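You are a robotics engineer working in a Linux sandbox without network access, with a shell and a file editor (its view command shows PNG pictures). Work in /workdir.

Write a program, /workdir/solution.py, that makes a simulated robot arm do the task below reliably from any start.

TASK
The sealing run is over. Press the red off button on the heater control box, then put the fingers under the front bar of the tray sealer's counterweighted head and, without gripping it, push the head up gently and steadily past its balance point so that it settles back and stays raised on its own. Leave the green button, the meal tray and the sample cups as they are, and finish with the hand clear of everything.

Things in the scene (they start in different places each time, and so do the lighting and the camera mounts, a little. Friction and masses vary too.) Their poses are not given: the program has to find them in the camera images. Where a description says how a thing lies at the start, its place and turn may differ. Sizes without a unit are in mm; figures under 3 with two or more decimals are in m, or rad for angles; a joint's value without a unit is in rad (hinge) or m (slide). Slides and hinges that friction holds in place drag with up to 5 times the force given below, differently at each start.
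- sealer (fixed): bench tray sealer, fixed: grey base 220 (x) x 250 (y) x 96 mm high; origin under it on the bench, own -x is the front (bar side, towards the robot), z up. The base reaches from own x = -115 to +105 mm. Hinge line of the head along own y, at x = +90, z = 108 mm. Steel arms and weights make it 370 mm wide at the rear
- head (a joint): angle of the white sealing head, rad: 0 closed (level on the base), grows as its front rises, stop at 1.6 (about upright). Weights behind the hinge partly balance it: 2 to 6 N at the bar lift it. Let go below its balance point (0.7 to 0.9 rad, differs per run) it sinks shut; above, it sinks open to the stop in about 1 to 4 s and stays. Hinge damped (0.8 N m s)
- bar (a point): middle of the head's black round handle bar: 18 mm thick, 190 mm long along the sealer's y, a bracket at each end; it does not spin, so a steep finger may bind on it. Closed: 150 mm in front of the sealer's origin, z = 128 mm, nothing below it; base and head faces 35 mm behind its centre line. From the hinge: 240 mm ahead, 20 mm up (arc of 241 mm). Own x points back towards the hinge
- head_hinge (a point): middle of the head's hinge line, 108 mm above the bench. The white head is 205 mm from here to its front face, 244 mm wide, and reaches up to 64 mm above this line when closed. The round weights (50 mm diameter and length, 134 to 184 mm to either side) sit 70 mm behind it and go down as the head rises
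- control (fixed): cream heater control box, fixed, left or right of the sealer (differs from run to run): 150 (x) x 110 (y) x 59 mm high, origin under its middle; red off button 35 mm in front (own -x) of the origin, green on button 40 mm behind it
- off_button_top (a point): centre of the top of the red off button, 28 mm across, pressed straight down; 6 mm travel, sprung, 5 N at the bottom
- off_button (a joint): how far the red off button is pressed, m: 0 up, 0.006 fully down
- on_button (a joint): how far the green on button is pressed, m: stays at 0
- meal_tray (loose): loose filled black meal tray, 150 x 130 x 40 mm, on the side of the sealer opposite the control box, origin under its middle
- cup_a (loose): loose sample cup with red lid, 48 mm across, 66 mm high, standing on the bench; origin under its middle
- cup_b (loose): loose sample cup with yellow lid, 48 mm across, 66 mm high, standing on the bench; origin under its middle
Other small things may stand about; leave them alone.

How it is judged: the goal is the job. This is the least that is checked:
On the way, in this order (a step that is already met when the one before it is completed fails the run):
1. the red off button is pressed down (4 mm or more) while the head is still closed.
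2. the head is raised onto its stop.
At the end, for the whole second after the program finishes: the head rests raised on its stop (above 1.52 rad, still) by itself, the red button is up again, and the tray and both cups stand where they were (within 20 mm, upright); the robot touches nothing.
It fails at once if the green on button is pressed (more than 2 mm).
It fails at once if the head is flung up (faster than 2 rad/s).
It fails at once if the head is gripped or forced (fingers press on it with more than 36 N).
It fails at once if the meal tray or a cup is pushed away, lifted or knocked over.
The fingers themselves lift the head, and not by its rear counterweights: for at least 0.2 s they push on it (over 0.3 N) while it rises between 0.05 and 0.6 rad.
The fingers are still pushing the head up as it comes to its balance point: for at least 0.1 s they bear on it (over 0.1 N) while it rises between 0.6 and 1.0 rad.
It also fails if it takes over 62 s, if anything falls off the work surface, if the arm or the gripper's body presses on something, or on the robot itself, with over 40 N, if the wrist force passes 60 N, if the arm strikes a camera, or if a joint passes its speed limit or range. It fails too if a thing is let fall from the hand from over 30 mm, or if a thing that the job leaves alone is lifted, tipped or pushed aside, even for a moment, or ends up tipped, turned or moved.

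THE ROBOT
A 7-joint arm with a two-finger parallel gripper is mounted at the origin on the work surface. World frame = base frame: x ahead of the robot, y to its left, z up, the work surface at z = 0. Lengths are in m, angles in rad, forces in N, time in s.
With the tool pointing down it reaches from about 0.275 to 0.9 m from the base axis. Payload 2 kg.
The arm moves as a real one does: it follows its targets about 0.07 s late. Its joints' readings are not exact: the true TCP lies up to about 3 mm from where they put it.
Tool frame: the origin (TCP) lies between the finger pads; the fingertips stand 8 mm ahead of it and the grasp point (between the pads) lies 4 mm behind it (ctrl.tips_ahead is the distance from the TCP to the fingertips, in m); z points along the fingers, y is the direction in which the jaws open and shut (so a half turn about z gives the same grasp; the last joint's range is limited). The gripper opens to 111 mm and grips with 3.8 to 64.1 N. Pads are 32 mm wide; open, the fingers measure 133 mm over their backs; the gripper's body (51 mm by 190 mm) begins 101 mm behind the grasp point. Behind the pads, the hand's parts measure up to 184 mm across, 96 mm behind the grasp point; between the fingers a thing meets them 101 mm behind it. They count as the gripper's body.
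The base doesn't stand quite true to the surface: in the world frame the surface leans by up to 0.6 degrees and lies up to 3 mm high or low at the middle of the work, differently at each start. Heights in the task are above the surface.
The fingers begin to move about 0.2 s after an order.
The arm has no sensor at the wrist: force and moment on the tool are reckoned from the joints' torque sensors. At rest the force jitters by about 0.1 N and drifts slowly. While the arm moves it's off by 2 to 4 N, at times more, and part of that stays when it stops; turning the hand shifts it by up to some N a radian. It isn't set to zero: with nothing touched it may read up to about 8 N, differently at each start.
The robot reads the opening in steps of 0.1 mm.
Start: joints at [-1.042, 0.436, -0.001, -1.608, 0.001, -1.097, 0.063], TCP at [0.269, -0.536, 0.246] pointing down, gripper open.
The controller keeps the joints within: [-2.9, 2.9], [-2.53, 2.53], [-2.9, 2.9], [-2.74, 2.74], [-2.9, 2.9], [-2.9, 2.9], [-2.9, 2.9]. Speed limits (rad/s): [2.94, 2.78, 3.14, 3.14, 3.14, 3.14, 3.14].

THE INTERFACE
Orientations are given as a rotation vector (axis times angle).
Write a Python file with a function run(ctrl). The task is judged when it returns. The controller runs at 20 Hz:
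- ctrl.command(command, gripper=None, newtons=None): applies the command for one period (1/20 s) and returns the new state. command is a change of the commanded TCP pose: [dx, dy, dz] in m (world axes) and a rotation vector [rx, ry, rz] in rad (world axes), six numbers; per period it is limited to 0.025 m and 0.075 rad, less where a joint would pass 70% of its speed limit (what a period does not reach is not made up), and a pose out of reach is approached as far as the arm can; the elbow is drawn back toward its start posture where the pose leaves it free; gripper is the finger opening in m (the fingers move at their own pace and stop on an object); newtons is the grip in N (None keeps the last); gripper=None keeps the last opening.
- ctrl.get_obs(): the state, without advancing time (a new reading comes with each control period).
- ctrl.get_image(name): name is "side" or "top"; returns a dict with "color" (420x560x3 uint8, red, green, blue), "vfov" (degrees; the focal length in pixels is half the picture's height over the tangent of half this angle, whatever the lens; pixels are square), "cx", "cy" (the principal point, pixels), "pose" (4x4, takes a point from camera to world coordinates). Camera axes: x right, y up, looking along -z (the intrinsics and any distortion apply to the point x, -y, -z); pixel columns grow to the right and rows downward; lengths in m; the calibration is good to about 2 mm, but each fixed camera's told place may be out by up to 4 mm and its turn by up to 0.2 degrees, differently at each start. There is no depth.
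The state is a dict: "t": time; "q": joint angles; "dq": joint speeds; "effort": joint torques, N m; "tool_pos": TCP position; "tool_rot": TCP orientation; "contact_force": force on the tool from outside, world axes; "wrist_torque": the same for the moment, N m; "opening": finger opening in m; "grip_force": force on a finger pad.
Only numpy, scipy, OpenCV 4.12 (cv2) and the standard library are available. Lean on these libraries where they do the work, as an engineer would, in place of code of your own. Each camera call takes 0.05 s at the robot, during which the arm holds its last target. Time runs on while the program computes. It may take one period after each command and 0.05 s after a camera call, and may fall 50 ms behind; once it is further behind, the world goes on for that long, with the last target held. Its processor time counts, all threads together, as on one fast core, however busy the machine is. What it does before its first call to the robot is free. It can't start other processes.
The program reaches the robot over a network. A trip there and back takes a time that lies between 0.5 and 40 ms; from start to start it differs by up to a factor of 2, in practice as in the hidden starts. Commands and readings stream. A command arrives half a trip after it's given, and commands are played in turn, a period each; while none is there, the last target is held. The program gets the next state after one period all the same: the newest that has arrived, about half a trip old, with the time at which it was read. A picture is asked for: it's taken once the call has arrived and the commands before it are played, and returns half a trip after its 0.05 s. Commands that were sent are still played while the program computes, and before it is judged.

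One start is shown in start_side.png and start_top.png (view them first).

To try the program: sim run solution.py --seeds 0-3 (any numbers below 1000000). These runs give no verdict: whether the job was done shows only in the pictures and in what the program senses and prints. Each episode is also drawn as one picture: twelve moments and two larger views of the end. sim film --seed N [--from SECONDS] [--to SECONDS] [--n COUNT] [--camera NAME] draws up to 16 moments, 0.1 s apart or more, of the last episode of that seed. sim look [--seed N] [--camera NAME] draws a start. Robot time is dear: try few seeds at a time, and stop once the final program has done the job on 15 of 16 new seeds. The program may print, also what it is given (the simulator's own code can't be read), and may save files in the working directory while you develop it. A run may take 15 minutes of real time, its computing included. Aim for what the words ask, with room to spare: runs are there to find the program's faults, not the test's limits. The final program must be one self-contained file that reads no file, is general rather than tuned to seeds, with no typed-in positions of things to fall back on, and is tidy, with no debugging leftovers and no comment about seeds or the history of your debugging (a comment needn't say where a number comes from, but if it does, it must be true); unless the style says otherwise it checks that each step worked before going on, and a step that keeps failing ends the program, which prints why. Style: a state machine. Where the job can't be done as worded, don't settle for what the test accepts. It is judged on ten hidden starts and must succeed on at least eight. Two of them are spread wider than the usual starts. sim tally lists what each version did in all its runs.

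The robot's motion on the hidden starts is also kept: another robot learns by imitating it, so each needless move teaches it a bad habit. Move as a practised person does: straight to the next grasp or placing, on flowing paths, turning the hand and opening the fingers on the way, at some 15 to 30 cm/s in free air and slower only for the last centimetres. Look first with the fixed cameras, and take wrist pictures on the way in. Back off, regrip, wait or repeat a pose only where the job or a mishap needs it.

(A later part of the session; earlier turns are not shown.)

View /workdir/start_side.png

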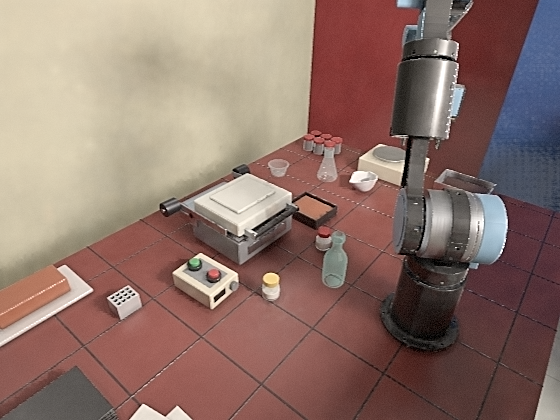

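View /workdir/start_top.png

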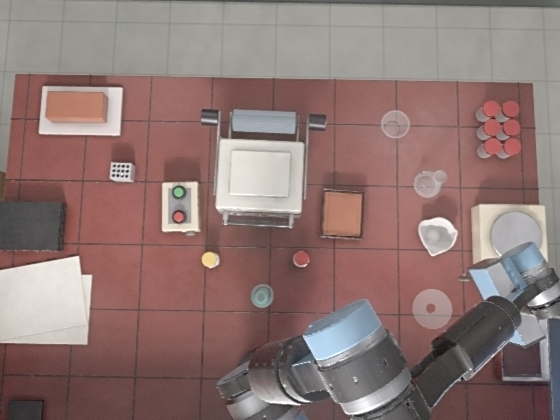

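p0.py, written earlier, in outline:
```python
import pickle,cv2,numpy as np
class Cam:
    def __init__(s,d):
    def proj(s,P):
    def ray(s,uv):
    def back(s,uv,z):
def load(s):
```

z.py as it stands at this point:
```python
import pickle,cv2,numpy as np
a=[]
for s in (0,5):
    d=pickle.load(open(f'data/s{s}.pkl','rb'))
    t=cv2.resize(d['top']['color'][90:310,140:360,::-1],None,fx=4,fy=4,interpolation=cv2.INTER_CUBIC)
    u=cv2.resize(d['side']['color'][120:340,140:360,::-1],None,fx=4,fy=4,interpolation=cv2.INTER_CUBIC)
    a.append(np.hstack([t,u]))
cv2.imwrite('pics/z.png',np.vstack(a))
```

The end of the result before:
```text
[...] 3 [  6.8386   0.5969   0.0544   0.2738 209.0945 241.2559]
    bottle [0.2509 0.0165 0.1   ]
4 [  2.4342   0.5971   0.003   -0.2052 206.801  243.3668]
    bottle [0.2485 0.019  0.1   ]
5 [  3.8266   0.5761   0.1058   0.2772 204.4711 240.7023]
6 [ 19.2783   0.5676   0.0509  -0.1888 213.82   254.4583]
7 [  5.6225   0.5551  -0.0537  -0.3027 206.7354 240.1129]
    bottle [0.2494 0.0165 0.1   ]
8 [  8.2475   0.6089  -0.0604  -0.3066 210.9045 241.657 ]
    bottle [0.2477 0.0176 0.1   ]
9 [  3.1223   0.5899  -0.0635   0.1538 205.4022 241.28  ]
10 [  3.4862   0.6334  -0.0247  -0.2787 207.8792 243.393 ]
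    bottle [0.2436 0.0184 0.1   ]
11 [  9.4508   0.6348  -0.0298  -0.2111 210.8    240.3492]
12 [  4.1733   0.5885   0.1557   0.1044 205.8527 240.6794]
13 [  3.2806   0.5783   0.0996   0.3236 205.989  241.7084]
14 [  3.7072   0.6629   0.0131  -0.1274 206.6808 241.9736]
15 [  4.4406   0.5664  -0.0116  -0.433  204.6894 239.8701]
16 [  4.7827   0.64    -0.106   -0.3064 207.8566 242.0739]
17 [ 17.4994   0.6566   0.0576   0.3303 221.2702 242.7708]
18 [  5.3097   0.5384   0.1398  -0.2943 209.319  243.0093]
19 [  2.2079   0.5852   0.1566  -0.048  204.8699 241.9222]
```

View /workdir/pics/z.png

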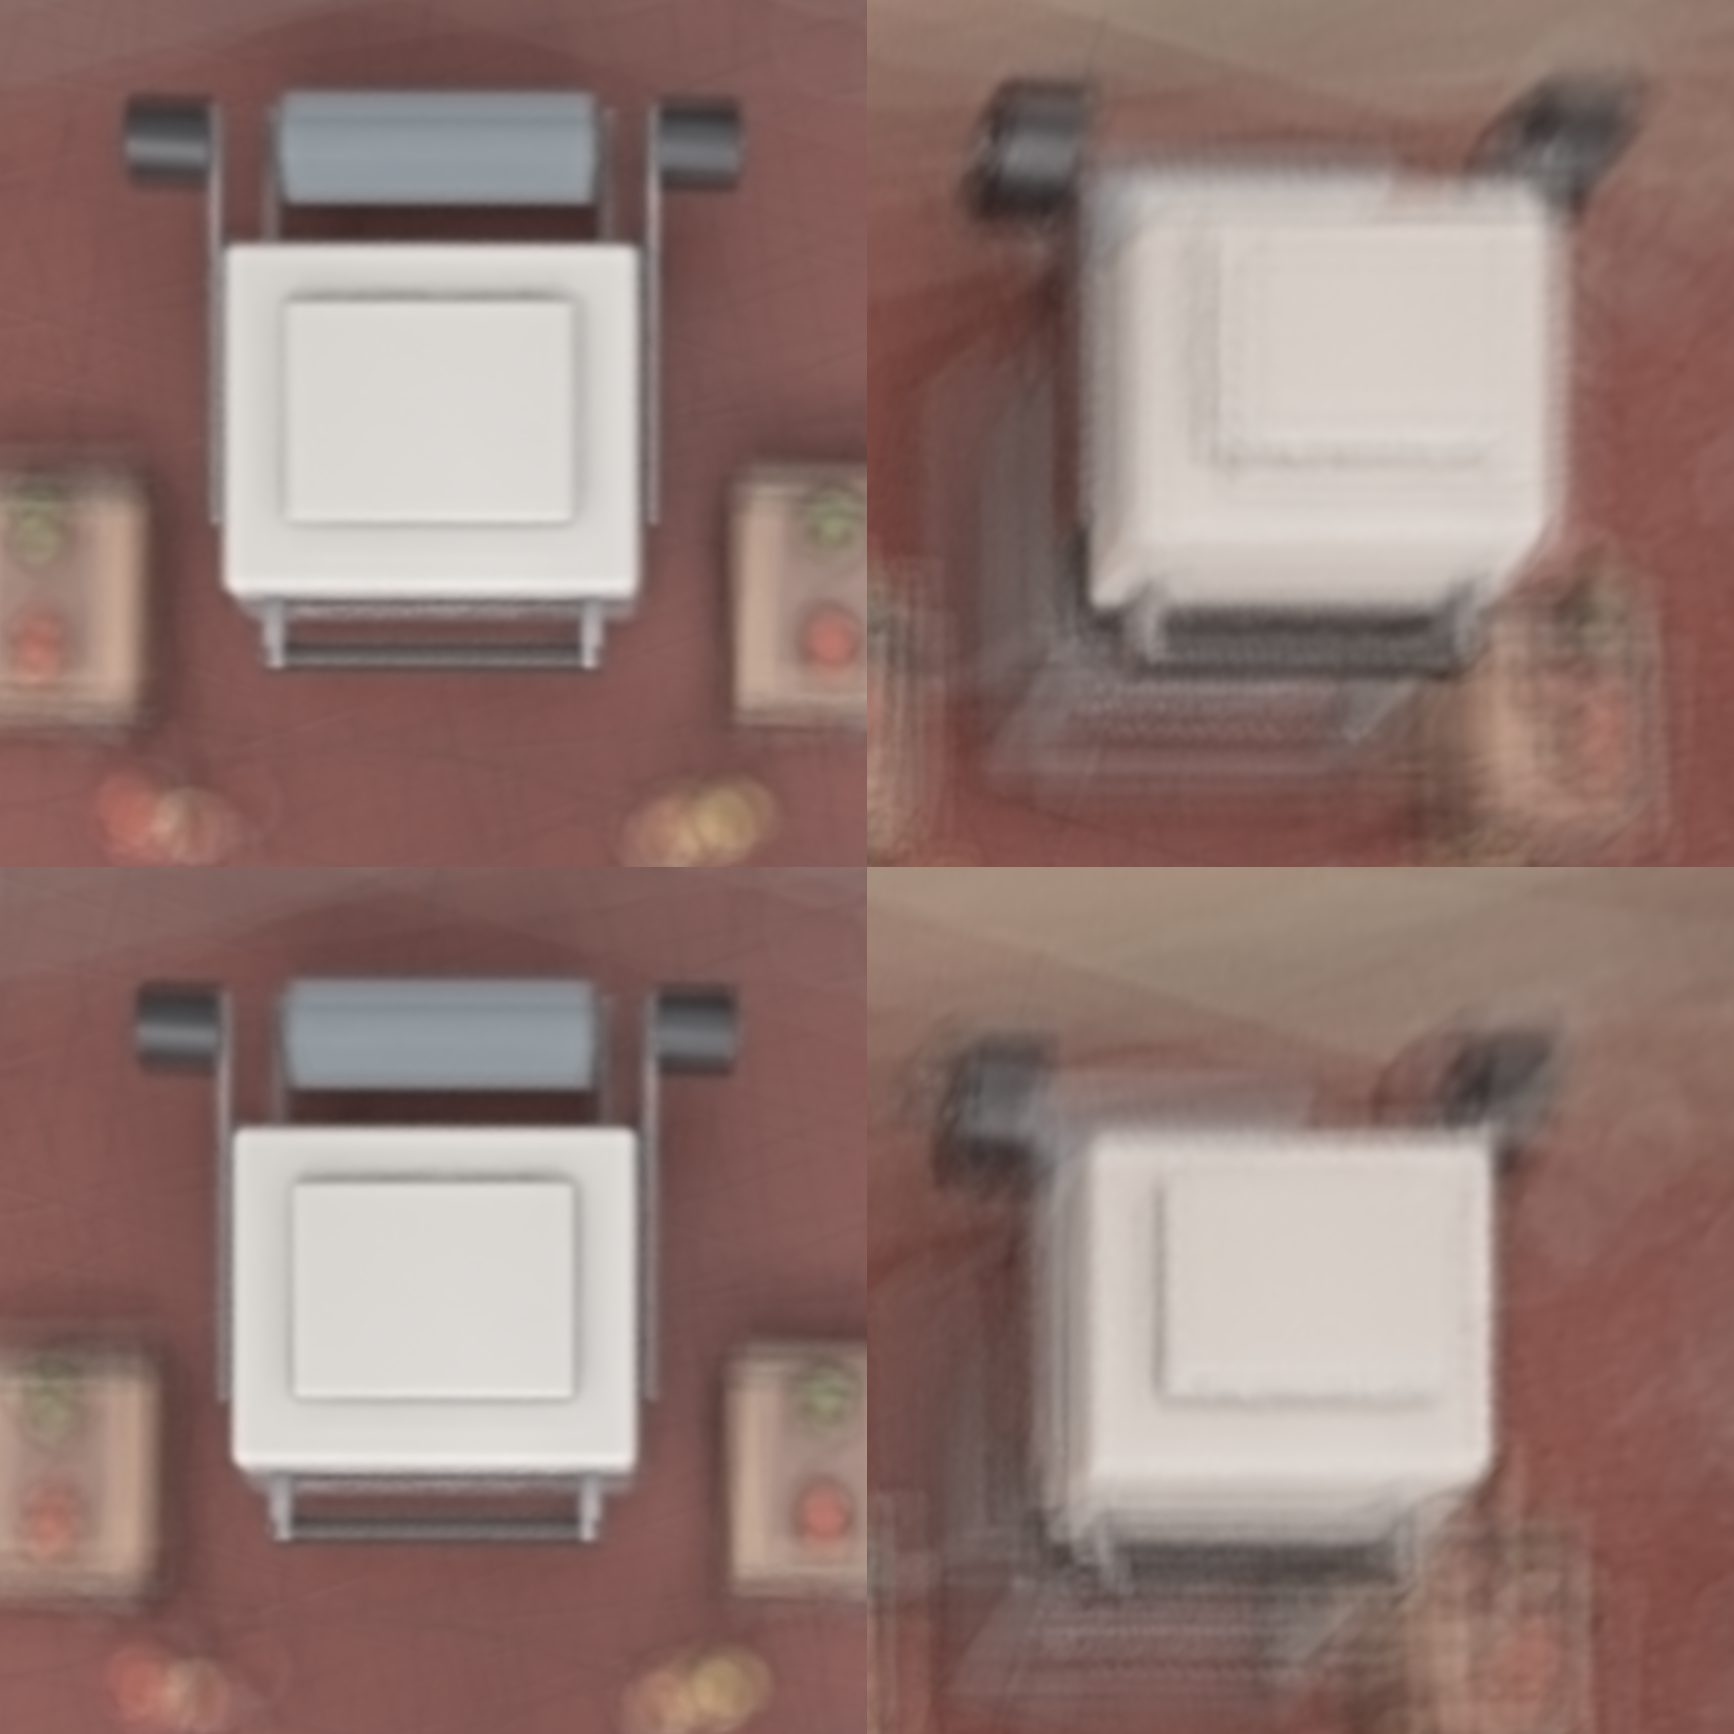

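```bash
cd /workdir; cat > kin.py <<'E'
import pickle, numpy as np
from scipy.spatial.transform import Rotation as R
def tool(yaw,pitch):
    z=np.array([np.cos(yaw)*np.cos(pitch),np.sin(yaw)*np.cos(pitch),-np.sin(pitch)]);y=np.array([-np.sin(yaw),np.cos(yaw),0])
    return R.from_matrix(np.c_[np.cross(y,z),y,z])
def run(ctrl):
    o=ctrl.get_obs();log=[];ims=[]
    p=o['tool_pos'].copy();r=R.from_rotvec(o['tool_rot'])
    print(r.as_matrix())
    for P,Q,T in [([.55,-.2,.35],tool(-.2,np.pi/2),2.5),([.55,0,.35],tool(0,.8),2.5),([.55,.05,.35],tool(.5,.6),2),([.6,0,.4],tool(-.5,.6),3)]:
        n=int(T*20);dp=np.array(P)-p;dr=(Q*r.inv()).as_rotvec()
        s=np.diff((1-np.cos(np.linspace(0,np.pi,n+1)))/2)
        for k in list(s)+[0]*8:
            c=np.r_[dp*k,dr*k];o=ctrl.command(c,gripper=0);log.append(dict(o,c=c))
        p=np.array(P);r=Q
        print(o['q'].round(2),o['tool_pos'].round(4),o['contact_force'].round(1),o['opening'])
        ims.append({n:ctrl.get_image(n) for n in('top','side')})
    pickle.dump((log,ims),open('/workdir/data/kin.pkl','wb'))
E
python - <<'E'
from scipy.spatial.transform import Rotation as R
print(R.from_rotvec([-2.673 ,1.6498,0.0009]).as_matrix())
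import kin;print(kin.tool(-1.1,1.5708).as_matrix())
E
```

```text
[[ 4.48281301e-01 -8.93892506e-01 -2.50674394e-04]
 [-8.93892247e-01 -4.48281364e-01  6.84899446e-04]
 [-7.24599141e-04 -8.29517179e-05 -9.99999734e-01]]
[[-4.53596121e-01  8.91207360e-01 -1.66615159e-06]
 [ 8.91207360e-01  4.53596121e-01  3.27358742e-06]
 [ 3.67320510e-06 -2.11758237e-22 -1.00000000e+00]]
```

```bash
cd /workdir; sed -i 's/y=np.array(\[-np.sin(yaw),np.cos(yaw),0\])/y=np.array([np.sin(yaw),-np.cos(yaw),0])/' kin.py; sim run kin.py --seeds 0; ls pics
```

```text
seed 0: ran (13.54 s)
  peaks (forces smoothed over 0.04 s; joint_speed as a share of its limit): {'wrist_N': 1.12, 'joint_speed': 0.75}
  printed:
    [[ 4.48279396e-01 -8.93893468e-01 -2.24145908e-04]
     [-8.93893187e-01 -4.48279436e-01  7.19390065e-04]
     [-7.43538081e-04 -1.22125244e-04 -9.99999716e-01]]
    [-0.43  0.31  0.2  -1.53 -0.06 -1.31 -0.02] [ 0.5497 -0.2006  0.3505] [-4.7  1.1 -6.3] 0.000488
    [-0.1  -0.12  0.21 -2.32 -0.29 -0.18  0.37] [ 0.5496 -0.      0.3503] [-3.5 -0.3 -9.5] 0.000488
    [ 0.04  0.04 -0.31 -2.15  1.38 -0.61 -1.81] [0.5491 0.0464 0.3494] [-3.8 -1.6 -9.6] 0.000488
    [-1.33 -0.79  1.36 -2.27  0.69 -0.27  0.18] [0.5947 0.0006 0.396 ] [ -0.3   1.4 -11. ] 0.000488
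seed 0 drawn, picture: /workdir/pics/film_21_0.png
1 run
film_21_0.png
look_1.png
look_2.png
look_3.png
look_4.png
look_5.png
look_6.png
m_side.png
m_top.png
z.png
```

View /workdir/pics/film_21_0.png

```bash
cd /workdir; cat > fk.py <<'E'
import pickle,numpy as np,cv2
from scipy.spatial.transform import Rotation as R
from scipy.optimize import least_squares
np.set_printoptions(precision=4,suppress=True,linewidth=150)
log,ims=pickle.load(open('data/kin.pkl','rb'))
cv2.imwrite('pics/z.png',cv2.resize(np.vstack([np.hstack([i['top']['color'],i['side']['color']]) for i in ims[:3]])[...,::-1],None,fx=1.5,fy=1.5,interpolation=cv2.INTER_CUBIC))
Q=np.array([l['q'] for l in log]);P=np.array([l['tool_pos'] for l in log]);RR=R.from_rotvec([l['tool_rot'] for l in log])
import itertools
ax=np.eye(3)
best=[]
for sg in itertools.product([1,-1],repeat=7):
    r=R.identity(len(Q))
    for j in range(7): r=r*R.from_rotvec(np.outer(Q[:,j]*sg[j],ax[2 if j%2==0 else 1]))
    d=r.inv()*RR;best.append(((d*d.mean().inv()).magnitude().mean(),sg,d.mean().as_rotvec()))
best.sort(key=lambda b:b[0]);print(best[:2]);sg=best[0][1]
r=R.identity(len(Q));A=[]
for j in range(7):
    r=r*R.from_rotvec(np.outer(Q[:,j]*sg[j],ax[2 if j%2==0 else 1]));A.append(r.as_matrix())
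cols=[(0,0),(0,1),(0,2),(1,0),(1,2),(2,0),(2,1),(3,0),(3,2),(4,0),(4,1),(5,0),(5,2),(6,0),(6,1)]
M=np.stack([A[j][:,:,k].ravel() for j,k in cols],1)
x=np.linalg.lstsq(M,P.ravel(),rcond=None)[0];print(list(zip(cols,x.round(4))),np.abs(M@x-P.ravel()).max())
for l in log[::4]:print(round(l['t'],2),l['q'].round(2),l['contact_force'].round(1),l['opening'])
E
python fk.py
```

View /workdir/pics/z.png

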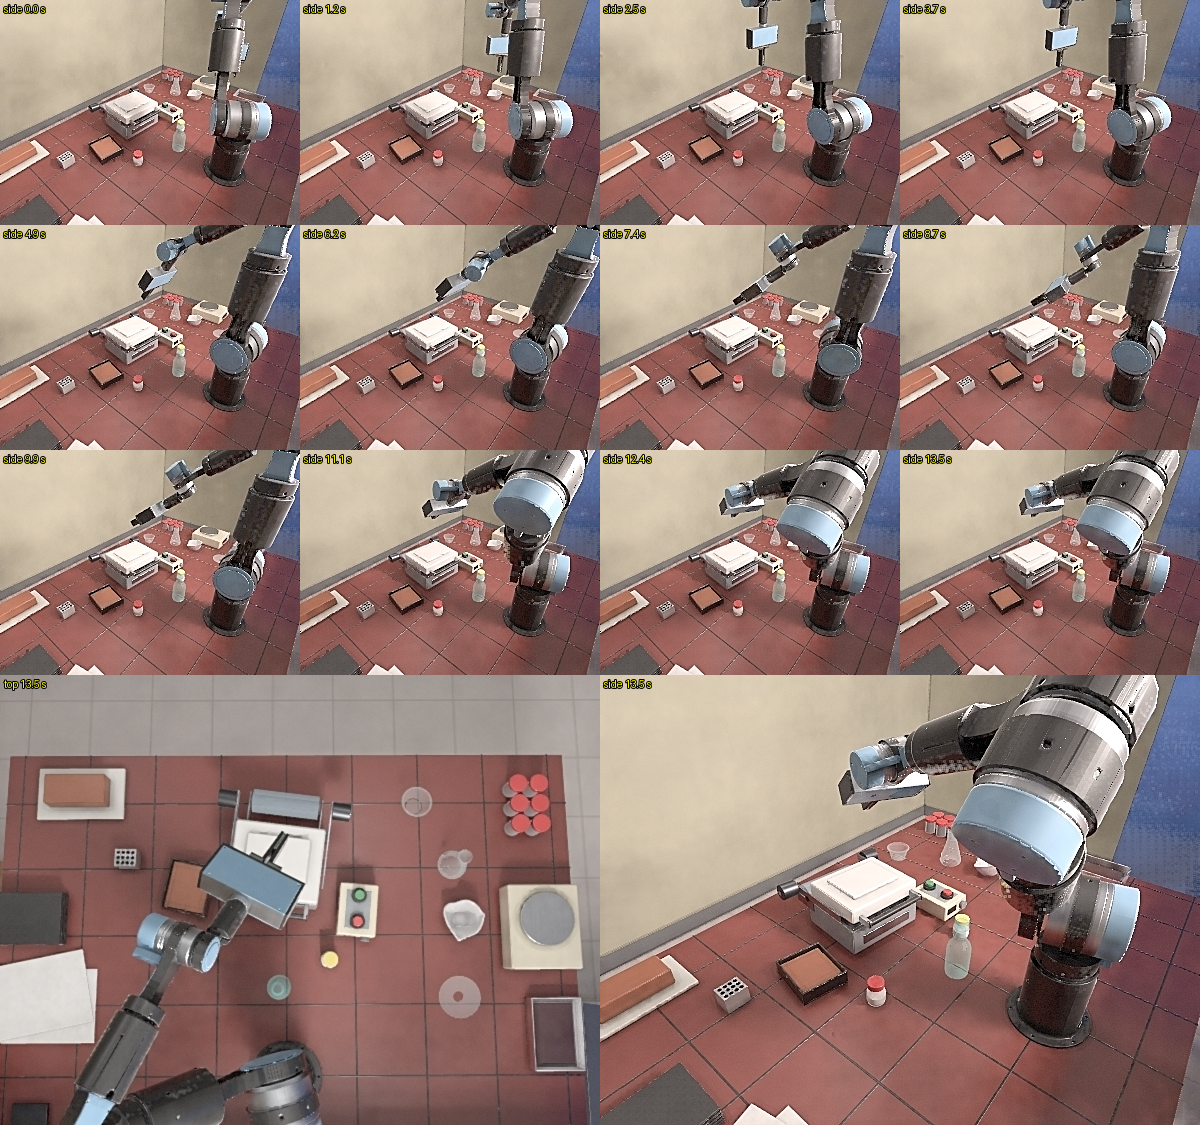

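```text
[(np.float64(3.774301945467965e-16), (1, 1, 1, -1, 1, -1, 1), array([ 0.    , -0.    ,  3.1416])), (np.float64(0.44319510847343097), (1, -1, 1, 1, 1, -1, 1), array([-2.6355, -0.1437,  1.3961]))]
[((0, 0), np.float64(-0.0)), ((0, 1), np.float64(0.09)), ((0, 2), np.float64(0.3076)), ((1, 0), np.float64(0.0)), ((1, 2), np.float64(0.5282)), ((2, 0), np.float64(-0.0)), ((2, 1), np.float64(-0.078)), ((3, 0), np.float64(0.0)), ((3, 2), np.float64(0.4222)), ((4, 0), np.float64(0.0)), ((4, 1), np.float64(-0.05)), ((5, 0), np.float64(-0.0)), ((5, 2), np.float64(0.3473)), ((6, 0), np.float64(-0.0)), ((6, 1), np.float64(0.0))] 1.1102230246251565e-15
0.04 [-1.04  0.44 -0.   -1.61  0.   -1.1   0.06] [ 2.3  2.9 -4.9] 0.11114199999999999
0.24 [-1.04  0.43 -0.   -1.61  0.   -1.1   0.06] [ 0.9  2.  -5.4] 0.109068
0.44 [-1.01  0.42  0.01 -1.63 -0.   -1.1   0.06] [ 0.8  1.7 -5.6] 0.058438
0.64 [-0.97  0.39  0.02 -1.65 -0.01 -1.11  0.05] [ 0.9  2.5 -5.2] 0.005246
0.84 [-0.92  0.36  0.05 -1.67 -0.02 -1.12  0.04] [-0.1  2.8 -4.9] 0.000488
1.04 [-0.86  0.32  0.07 -1.69 -0.03 -1.13  0.03] [-0.8  3.2 -5.1] 0.000488
1.24 [-0.79  0.3   0.11 -1.69 -0.03 -1.16  0.03] [-1.4  2.4 -5.2] 0.000488
1.44 [-0.71  0.28  0.14 -1.68 -0.04 -1.18  0.02] [-1.9  3.  -5.3] 0.000488
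1.64 [-0.64  0.27  0.17 -1.66 -0.05 -1.21  0.02] [-1.7  2.4 -5.2] 0.000488
1.84 [-0.58  0.27  0.2  -1.63 -0.06 -1.24  0.01] [-3.8  2.2 -5.6] 0.000488
2.04 [-0.53  0.28  0.22 -1.6  -0.06 -1.27  0.  ] [-3.9  2.7 -6.4] 0.000488
2.24 [-0.49  0.29  0.23 -1.56 -0.07 -1.29 -0.01] [-5.3  2.1 -5.8] 0.000488
2.44 [-0.46  0.3   0.23 -1.54 -0.07 -1.31 -0.01] [-5.1  1.9 -6.1] 0.000488
2.64 [-0.45  0.3   0.22 -1.54 -0.07 -1.31 -0.02] [-4.7  1.3 -6.3] 0.000488
2.84 [-0.43  0.3   0.2  -1.53 -0.06 -1.31 -0.02] [-4.7  1.2 -6.3] 0.000488
3.2 [-0.42  0.31  0.19 -1.53 -0.06 -1.31 -0.03] [-4.5  1.1 -6.1] 0.000488
3.4 [-0.41  0.3   0.17 -1.55 -0.05 -1.28 -0.03] [-4.9  0.7 -5.7] 0.000488
3.6 [-0.39  0.26  0.16 -1.59 -0.03 -1.23 -0.04] [-5.5  1.1 -6.3] 0.000488
3.8 [-0.36  0.22  0.14 -1.66 -0.02 -1.14 -0.04] [-4.9  0.3 -6.3] 0.000488
4.0 [-0.32  0.16  0.13 -1.73  0.   -1.04 -0.05] [-5.6  1.5 -6.2] 0.000488
4.2 [-0.28  0.11  0.12 -1.82  0.02 -0.92 -0.05] [-4.6  1.3 -6.8] 0.000488
4.4 [-0.23  0.05  0.1  -1.91  0.03 -0.79 -0.04] [-5.3  0.2 -8.7] 0.000488
4.6 [-0.17 -0.    0.1  -2.01  0.03 -0.65 -0.01] [-4.5  0.4 -7.8] 0.000488
4.8 [-0.12 -0.04  0.1  -2.09  0.   -0.51  0.03] [-4.7  0.5 -8.9] 0.000488
5.0 [-0.08 -0.08  0.11 -2.17 -0.05 -0.39  0.1 ] [-4.7  0.1 -9.7] 0.000488
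5.2 [-0.07 -0.1   0.13 -2.24 -0.14 -0.29  0.21] [-4.8 -0.9 -8.8] 0.000488
5.4 [-0.08 -0.12  0.18 -2.29 -0.23 -0.22  0.31] [-3.8  0.3 -9.6] 0.000488
5.6 [-0.11 -0.12  0.21 -2.32 -0.28 -0.19  0.36] [-3.8 -0.3 -9.6] 0.000488
5.8 [-0.11 -0.12  0.21 -2.32 -0.28 -0.19  0.37] [-3.7 -0.2 -9.6] 0.000488
6.17 [-0.1  -0.12  0.2  -2.31 -0.29 -0.18  0.37] [-3.7 -0.  -9.5] 0.000488
6.37 [-0.08 -0.12  0.18 -2.31 -0.27 -0.18  0.34] [-3.4  0.1 -9.7] 0.000488
6.57 [ 0.   -0.1   0.09 -2.29 -0.18 -0.17  0.22] [-3.8 -0.2 -9.7] 0.000488
6.77 [ 0.17 -0.08 -0.09 -2.25  0.05 -0.16 -0.05] [-4.1 -0.  -9.9] 0.000488
6.97 [ 0.36 -0.04 -0.31 -2.19  0.42 -0.17 -0.48] [-4.7 -0.2 -9.5] 0.000488
7.17 [ 0.39 -0.02 -0.39 -2.15  0.79 -0.24 -0.92] [-4.4 -0.1 -9.1] 0.000488
7.37 [ 0.31  0.   -0.41 -2.14  1.09 -0.34 -1.31] [ -4.  -1. -10.] 0.000488
7.57 [ 0.22  0.02 -0.4  -2.14  1.25 -0.44 -1.56] [-3.4 -1.1 -9.9] 0.000488
7.77 [ 0.16  0.04 -0.39 -2.14  1.33 -0.53 -1.7 ] [ -3.1  -0.8 -10.6] 0.000488
7.97 [ 0.11  0.05 -0.37 -2.14  1.37 -0.58 -1.78] [ -3.5  -1.7 -10.2] 0.000488
8.17 [ 0.08  0.05 -0.35 -2.15  1.38 -0.61 -1.81] [-3.4 -1.2 -9.8] 0.000488
8.37 [ 0.05  0.05 -0.33 -2.15  1.38 -0.61 -1.81] [-3.6 -1.6 -9.6] 0.000488
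8.72 [ 0.03  0.04 -0.3  -2.16  1.37 -0.61 -1.81] [-3.8 -1.6 -9.6] 0.000488
8.93 [ 0.02  0.04 -0.29 -2.16  1.37 -0.6  -1.8 ] [-3.9 -1.2 -9.4] 0.000488
9.12 [ 0.01  0.02 -0.27 -2.17  1.38 -0.56 -1.77] [-4.8 -1.3 -9.7] 0.000488
9.32 [ 0.02  0.   -0.24 -2.18  1.38 -0.49 -1.73] [-4.4 -0.7 -9.4] 0.000488
9.53 [ 0.04 -0.02 -0.21 -2.19  1.38 -0.4  -1.66] [ -3.7  -0.8 -10.6] 0.000488
9.72 [ 0.06 -0.05 -0.17 -2.2   1.35 -0.28 -1.54] [ -3.8  -1.4 -10.4] 0.000488
9.93 [ 0.09 -0.07 -0.09 -2.21  1.18 -0.13 -1.26] [-3.2 -1.7 -8.7] 0.000488
10.12 [-0.16 -0.13  0.24 -2.28  0.89 -0.05 -0.87] [-3.1  1.6 -9.6] 0.000488
10.32 [-0.59 -0.23  0.69 -2.35  0.85 -0.04 -0.67] [-2.7  0.2 -9.3] 0.000488
10.53 [-0.91 -0.37  1.02 -2.37  0.85 -0.06 -0.49] [ -2.8   1.3 -10.2] 0.000488
10.72 [-1.09 -0.5   1.19 -2.36  0.86 -0.11 -0.34] [-1.8  1.2 -9.3] 0.000488
10.93 [-1.2  -0.62  1.27 -2.33  0.86 -0.16 -0.21] [ -1.8   1.6 -10.2] 0.000488
11.12 [-1.27 -0.71  1.31 -2.31  0.84 -0.22 -0.09] [ -1.5   1.1 -10.9] 0.000488
11.32 [-1.31 -0.77  1.33 -2.29  0.81 -0.26 -0.  ] [ -1.9   1.  -11.4] 0.000488
11.53 [-1.33 -0.8   1.34 -2.27  0.78 -0.28  0.07] [ -1.3   1.6 -11.1] 0.000488
11.72 [-1.34 -0.81  1.35 -2.27  0.75 -0.29  0.12] [ -0.8   1.5 -10.7] 0.000488
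11.93 [-1.33 -0.8   1.35 -2.27  0.71 -0.28  0.15] [ -0.4   1.5 -10.8] 0.000488
```

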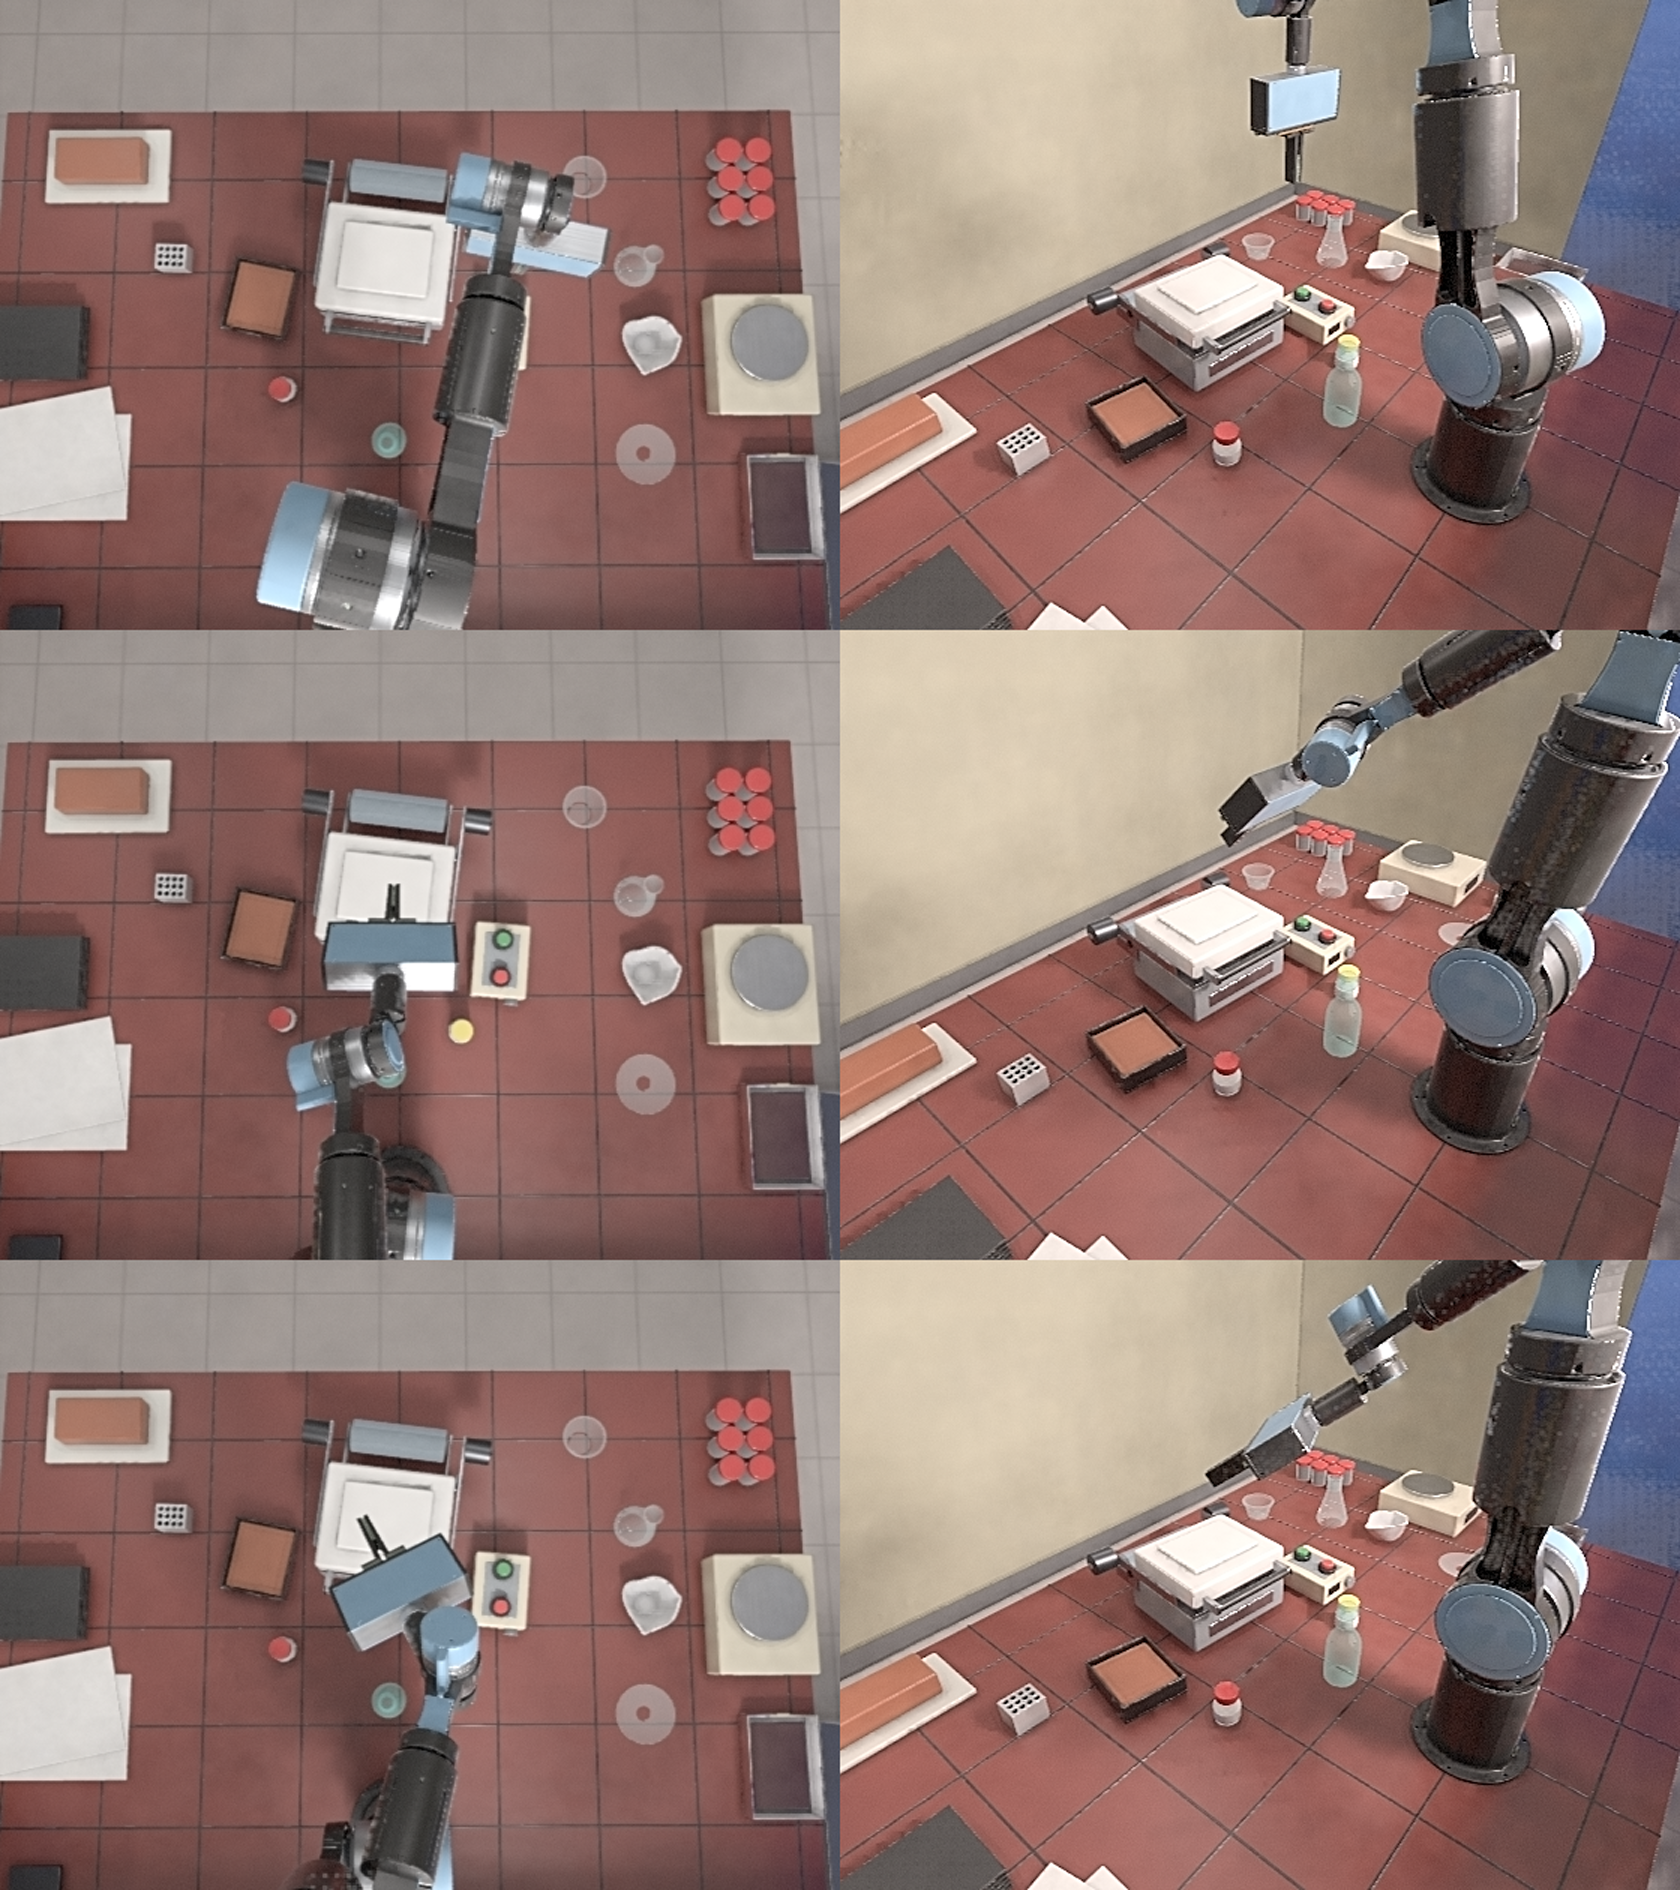

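```bash
cd /workdir; cat > emu.py <<'E'
import pickle,numpy as np
from scipy.spatial.transform import Rotation as R
np.set_printoptions(precision=3,suppress=True,linewidth=170)
SG=(1,1,1,-1,1,-1,1);OFF=np.array([[0,.09,.3076],[0,0,.5282],[0,-.078,0],[0,0,.4222],[0,-.05,0],[0,0,.3473],[0,0,0]])
Q0=np.array([-1.042,0.436,-0.001,-1.608,0.001,-1.097,0.063]);LIM=np.array([2.9,2.53,2.9,2.74,2.9,2.9,2.9]);VL=np.array([2.94,2.78,3.14,3.14,3.14,3.14,3.14])
def fk(q):
    M=np.eye(3);p=np.zeros(3);A=[];O=[]
    for j in range(7):
        c,s=np.cos(q[j]*SG[j]),np.sin(q[j]*SG[j])
        A.append(M[:,2 if j%2==0 else 1]*SG[j]);O.append(p)
        M=M@(np.array([[c,-s,0],[s,c,0],[0,0,1]]) if j%2==0 else np.array([[c,0,s],[0,1,0],[-s,0,c]]));p=p+M@OFF[j]
    A=np.array(A);O=np.array(O)
    return p,M@np.diag([-1,-1,1]),np.vstack([np.cross(A,p-O).T,A.T]),O
def step(q,P,M,k=.02,cap=.02):
    qq=q.copy()
    for it in range(3):
        p,m,J,_=fk(qq);e=np.r_[P-p,R.from_matrix(M@m.T).as_rotvec()]
        d=J.T@np.linalg.solve(J@J.T+1e-5*np.eye(6),e)
        if it==0:
            n=np.linalg.svd(J)[2][-1];d=d+n*np.clip(k*n@(Q0-qq),-cap,cap)
        qq=np.clip(qq+d,-LIM,LIM)
    return qq
if __name__=='__main__':
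    log,_=pickle.load(open('data/kin.pkl','rb'));Q=np.array([l['q'] for l in log])
    for k in(.01,.02,.03,.05,.1,.2):
      for cap in(.003,.005,.01,.02,.05):
        q=Q0.copy();P,M,_,_=fk(q);o=[]
        for l in log:
            P=P+l['c'][:3];M=R.from_rotvec(l['c'][3:]).as_matrix()@M;q=step(q,P,M,k,cap);o.append(q)
        o=np.array(o);print(k,cap,np.abs(o[:-2]-Q[2:]).mean(),np.abs(o[:-2]-Q[2:]).max())
E
python emu.py
cat > z.py <<'E'
from p0 import *
log,ims=pickle.load(open('data/kin.pkl','rb'))
f=lambda im,x,y:cv2.resize(im['color'][y:y+80,x:x+80,::-1],None,fx=7,fy=7,interpolation=cv2.INTER_CUBIC)
a=[f(ims[0]['side'],265,60),f(ims[2]['side'],235,85),f(ims[2]['top'],215,155)]
t,s=load(5);b=[cv2.resize(s.im[y:y+80,x:x+80,::-1],None,fx=7,fy=7,interpolation=cv2.INTER_CUBIC) for x,y in((185,270),(295,215))]+[f(ims[1]['top'],220,155)]
cv2.imwrite('pics/z.png',np.vstack([np.hstack(a),np.hstack(b)]))
for z in (0,.12,.14,.16,.18):print(z,(s.proj([.25,.018,z])-[295,215])*7+[560,560])
E
python z.py
```

View /workdir/pics/z.png

```text
0.01 0.003 0.07796053043324169 0.33871230112881867
0.01 0.005 0.08043596475123486 0.35694690094444237
0.01 0.01 0.08339020320837182 0.3755057950076457
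0.01 0.02 0.08310927083525996 0.3755057950076457
0.01 0.05 0.08310927083525996 0.3755057950076457
0.02 0.003 0.08031893949553479 0.341104492365889
0.02 0.005 0.0831759136136085 0.3600774204212498
0.02 0.01 0.09072707126677812 0.40373462932380244
0.02 0.02 0.09059426447824424 0.41907285893548485
0.02 0.05 0.08997943041826546 0.41907285893548485
0.03 0.003 0.08186037471246974 0.34255464417765524
0.03 0.005 0.08492599373232633 0.361842816631915
0.03 0.01 0.09346118090559137 0.4141264752925524
0.03 0.02 0.09626053635783506 0.4413678097161686
0.03 0.05 0.09277118652398753 0.44187747499738195
0.05 0.003 0.08368985009991811 0.3441477088602689
0.05 0.005 0.08696952818773153 0.363772079776729
0.05 0.01 0.09610050840375894 0.42050304945194483
0.05 0.02 0.10116364205791821 0.47549166136714743
0.05 0.05 0.09919342742249906 0.48372005822585223
0.1 0.003 0.08552131259936206 0.34890556408020434
0.1 0.005 0.08902602761614277 0.36552192777640613
0.1 0.01 0.09864981688684404 0.42479328676228345
0.1 0.02 0.1047110380391174 0.4910289416788037
0.1 0.05 0.10920695125413833 0.5362394934415728
0.2 0.003 0.08652833694489545 0.35288437021906927
0.2 0.005 0.09019088554404539 0.3664208930495543
0.2 0.01 0.1001369540753076 0.4263458095099497
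0.2 0.02 0.10601817864601794 0.5066434551893777
0.2 0.05 0.11410768873000979 0.5904205825744899
0 [834.5798 996.3661]
0.12 [850.057  778.9506]
0.14 [852.828 740.026]
0.16 [855.6583 700.2674]
0.18 [858.5499 659.6477]
```

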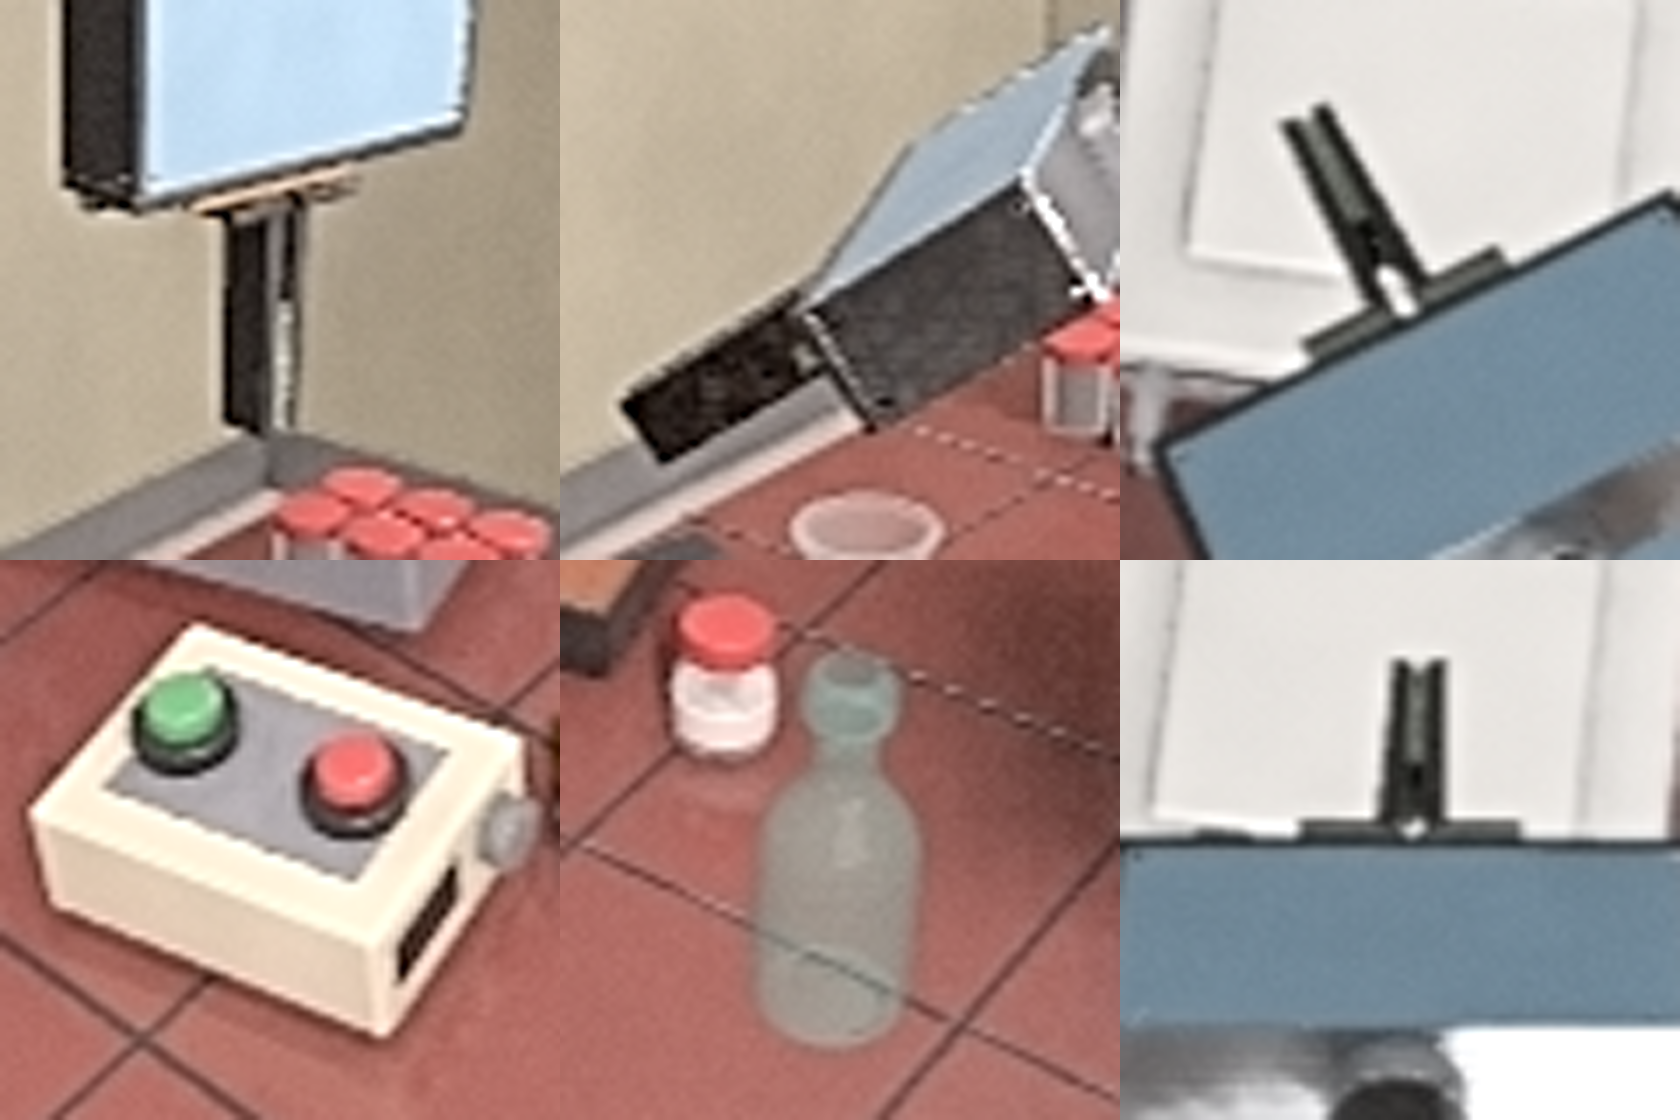

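```bash
cd /workdir; cat > emu2.py <<'E'
from emu import *
log,_=pickle.load(open('data/kin.pkl','rb'));Q=np.array([l['q'] for l in log])
# null-space velocity against candidates
X=[];Y=[]
for i in range(2,len(Q)-1):
    J=fk((Q[i]+Q[i+1])/2)[2];n=np.linalg.svd(J)[2][-1];n*=np.sign(n[2])
    if abs(log[i+1]['t']-log[i]['t']-.05)>.01:continue
    X.append(n*(Q0-Q[i]));Y.append(n@(Q[i+1]-Q[i]))
    if i%8==0:print(i,round(Y[-1],4),X[-1],X[-1].sum().round(3))
X=np.array(X);Y=np.array(Y);w=np.linalg.lstsq(X,Y,rcond=None)[0];print(w,np.std(Y-X@w),np.std(Y))
E
python emu2.py
cat > p1.py <<'E'
from p0 import *
from scipy.optimize import least_squares
from scipy.ndimage import map_coordinates
def corners(pose,sh):
    x,y,a=pose;x0,x1,w,z0,z1=sh
    L=np.array([[i,j,k] for i in(x0,x1) for j in(-w,w) for k in(z0,z1)])
    return np.c_[x+np.cos(a)*L[:,0]-np.sin(a)*L[:,1],y+np.sin(a)*L[:,0]+np.cos(a)*L[:,1],L[:,2]]
def edges(c,C,rng):
    uv=c.proj(C);h=cv2.convexHull(uv.astype(np.float32),returnPoints=False)[:,0];g=cv2.GaussianBlur(c.im.min(2).astype(np.float32),(0,0),.6);out=[]
    for i,j in zip(h,np.roll(h,-1)):
        d=uv[j]-uv[i];L=np.linalg.norm(d)
        if L<20:continue
        n=np.array([d[1],-d[0]])/L;n*=np.sign(n@(uv[i]-uv.mean(0)))
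        p=uv[i]+np.linspace(.12,.88,int(L/2))[:,None]*d;s=np.arange(-rng,rng+.01,.25)
        S=p[:,None]+s[:,None]*n;v=map_coordinates(g,[S[...,1],S[...,0]],order=1);dv=-np.gradient(v,axis=1)
        k=dv.argmax(1);out.append((i,j,p+s[k,None]*n,n))
    return out
def res(c,C,E):
    uv=c.proj(C);r=[]
    for i,j,p,n0 in E:
        d=uv[j]-uv[i];n=np.array([d[1],-d[0]])/np.linalg.norm(d);n*=np.sign(n@n0);r.append((p-uv[i])@n)
    return r
sh=np.array([-.115,.085,.122,.114,.162]);D=[]
for s in range(20):
    t,sd=load(s);_,x,y,a,_,_=rough(t);D.append([t,sd,np.array([x+.017*np.cos(a),y+.017*np.sin(a),a])])
for it in range(4):
    Es=[[edges(c,corners(d[2],sh),5 if it==0 else 3) for c in d[:2]] for d in D]
    def f(v):
        S=np.r_[-.115,v[:4]];return np.concatenate([np.concatenate(res(c,corners(v[4+3*k:7+3*k],S),E)) for k,d in enumerate(D) for c,E in zip(d[:2],Es[k])])
    v=least_squares(f,np.r_[sh[1:],np.concatenate([d[2] for d in D])],loss='soft_l1',f_scale=.7,x_scale=.01,max_nfev=15).x
    sh=np.r_[-.115,v[:4]];print(sh)
    for k,d in enumerate(D):d[2]=v[4+3*k:7+3*k]
for k,d in enumerate(D):
    ps=[]
    for c in d[:2]:
        p=d[2]
        for it in range(2):
            E=edges(c,corners(p,sh),4);p=least_squares(lambda p:np.concatenate(res(c,corners(p,sh),E)),p,loss='cauchy',f_scale=.5).x
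        ps.append(p);r=res(c,corners(p,sh),E);ps.append(np.mean(np.abs(np.concatenate(r))<1))
    t=d[0];p=ps[0];xs=np.arange(-.175,-.13,.0005);ys=np.linspace(-.07,.07,40);X,Y=np.meshgrid(xs,ys)
    uv=t.proj(np.stack([p[0]+np.cos(p[2])*X-np.sin(p[2])*Y,p[1]+np.sin(p[2])*X+np.cos(p[2])*Y,X*0+.128],-1))
    pr=map_coordinates(t.im[...,0].astype(float)-t.im[...,1],[uv[...,1],uv[...,0]],order=1).mean(0);w=np.clip(pr[:8].mean()*.7-pr,0,None)
    print(k,p,((ps[2]-p)*1000).round(1),round(ps[1],2),round(ps[3],2),'bar',(w@xs/w.sum()).round(4))
E
python p1.py
```

```text
8 -0.0004 [ 0.014 -0.003 -0.007 -0.003 -0.002  0.     0.002] 0.001
16 -0.0018 [ 0.066 -0.011 -0.034 -0.01  -0.005  0.     0.006] 0.012
24 -0.0034 [ 0.146 -0.017 -0.079 -0.013 -0.007  0.     0.008] 0.039
32 -0.005 [ 0.233 -0.019 -0.13  -0.008 -0.009  0.001  0.009] 0.076
40 -0.0057 [ 0.296 -0.016 -0.167  0.002 -0.012  0.001  0.012] 0.116
48 -0.0054 [ 0.33  -0.014 -0.175  0.01  -0.014  0.001  0.016] 0.154
56 -0.0049 [ 0.343 -0.014 -0.152  0.012 -0.013  0.001  0.018] 0.194
64 -0.0043 [ 0.361 -0.016 -0.13   0.009 -0.01   0.001  0.02 ] 0.234
72 -0.0043 [ 0.414 -0.026 -0.107 -0.007 -0.003  0.001  0.018] 0.29
80 -0.0051 [ 0.502 -0.04  -0.084 -0.029  0.002 -0.002  0.011] 0.359
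88 -0.0063 [ 0.607 -0.052 -0.069 -0.047 -0.001 -0.001 -0.001] 0.437
96 -0.0071 [ 0.666 -0.056 -0.069 -0.051  0.011  0.007  0.008] 0.514
104 -0.0035 [ 0.566 -0.054 -0.101 -0.035  0.096  0.013  0.093] 0.578
112 -0.0022 [ 0.519 -0.053 -0.112 -0.03   0.133  0.014  0.129] 0.599
120 -0.0012 [ 0.535 -0.051 -0.098 -0.03   0.124  0.018  0.118] 0.616
128 -0.0031 [ 0.76  -0.045  0.052 -0.033 -0.016  0.044 -0.043] 0.719
136 -0.0025 [ 1.027 -0.053  0.266 -0.054  0.036  0.016 -0.008] 1.23
144 0.0095 [ 0.882 -0.055  0.277 -0.055  0.121 -0.015  0.067] 1.223
152 0.0088 [ 0.791 -0.054  0.259 -0.057  0.128 -0.025  0.068] 1.109
160 0.0074 [ 0.755 -0.053  0.228 -0.059  0.113 -0.022  0.058] 1.02
168 0.0068 [ 0.736 -0.052  0.201 -0.061  0.096 -0.017  0.049] 0.952
176 0.0041 [ 0.75  -0.053  0.165 -0.063  0.063  0.001  0.026] 0.888
184 0.0006 [ 0.796 -0.054  0.112 -0.065 -0.011  0.04  -0.037] 0.782
192 -0.0049 [ 0.256 -0.023 -0.046  0.013 -0.573  0.117 -0.626] -0.884
200 0.017 [-0.015  0.038 -0.002 -0.047  0.576 -0.128  0.392] 0.814
208 0.0151 [ 0.021  0.126 -0.066 -0.049  0.575 -0.166  0.187] 0.627
216 0.0137 [ 0.038  0.206 -0.124 -0.049  0.539 -0.174  0.044] 0.479
224 0.0125 [ 0.041  0.222 -0.136 -0.051  0.497 -0.161 -0.037] 0.375
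[-0.008 -0.127  0.026  0.106  0.084 -0.032 -0.069] 0.0021455855047103935 0.00751524729826264
[-0.115   0.0882  0.1214  0.1193  0.1596]
[-0.115   0.088   0.1215  0.1194  0.1594]
[-0.115   0.088   0.1215  0.1193  0.1594]
[-0.115   0.088   0.1215  0.1194  0.1594]
0 [ 0.6094  0.0219 -0.1294] [-6.7  2.6 -1.1] 0.93 0.84 bar -0.1501
1 [ 0.6704 -0.0256  0.1731] [-2.  -5.8  9.4] 0.77 0.95 bar -0.1469
2 [ 0.6602  0.0038 -0.4409] [ 0.4  3.5 -9.2] 0.99 0.97 bar -0.1482
3 [0.614  0.058  0.2669] [-0.   1.4 -0.2] 0.97 0.96 bar -0.1483
4 [ 0.6134 -0.0005 -0.2115] [2.7 4.9 3.9] 0.97 0.86 bar -0.1482
5 [0.5924 0.1094 0.2789] [ 1.  -0.5  6.1] 0.99 0.96 bar -0.15
6 [ 0.5877  0.0527 -0.1926] [ 7.  -0.5 -1.5] 0.98 0.82 bar -0.1508
7 [ 0.5721 -0.057  -0.305 ] [ 5.5  2.5 -0.4] 0.97 0.84 bar -0.1508
8 [ 0.6258 -0.0642 -0.3082] [-1.9 -2.3  7. ] 0.89 0.84 bar -0.1496
9 [ 0.6068 -0.0614  0.1535] [-12.3  11.5  29.7] 1.0 0.88 bar -0.1501
10 [ 0.6503 -0.0274 -0.274 ] [-2.3 10.2 27.1] 0.99 0.95 bar -0.1489
11 [ 0.6534 -0.0349 -0.2189] [8.  4.  9.8] 1.0 0.91 bar -0.1472
12 [0.6058 0.1561 0.1062] [ 2.2  2.9 19.4] 0.92 0.97 bar -0.1491
13 [0.5943 0.1041 0.3203] [-6.3  0.4 15.7] 0.98 0.94 bar -0.1497
14 [ 0.6803  0.0099 -0.1324] [ 4.4 -3.2  5.5] 1.0 0.85 bar -0.1476
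15 [ 0.5814 -0.0186 -0.4306] [-5.6  2.8 -4.4] 0.93 0.97 bar -0.1502
16 [ 0.6569 -0.1127 -0.3093] [12.2 -6.3  2.9] 1.0 0.92 bar -0.1475
17 [0.6776 0.0672 0.3367] [ 11.6 -10.6  -1.2] 1.0 0.95 bar -0.1468
18 [ 0.5562  0.1341 -0.2958] [ 0.1  0.  -9.3] 0.81 0.98 bar -0.151
19 [ 0.6017  0.1563 -0.0479] [ 7.2 -6.  -1.4] 0.94 0.63 bar -0.1504
```

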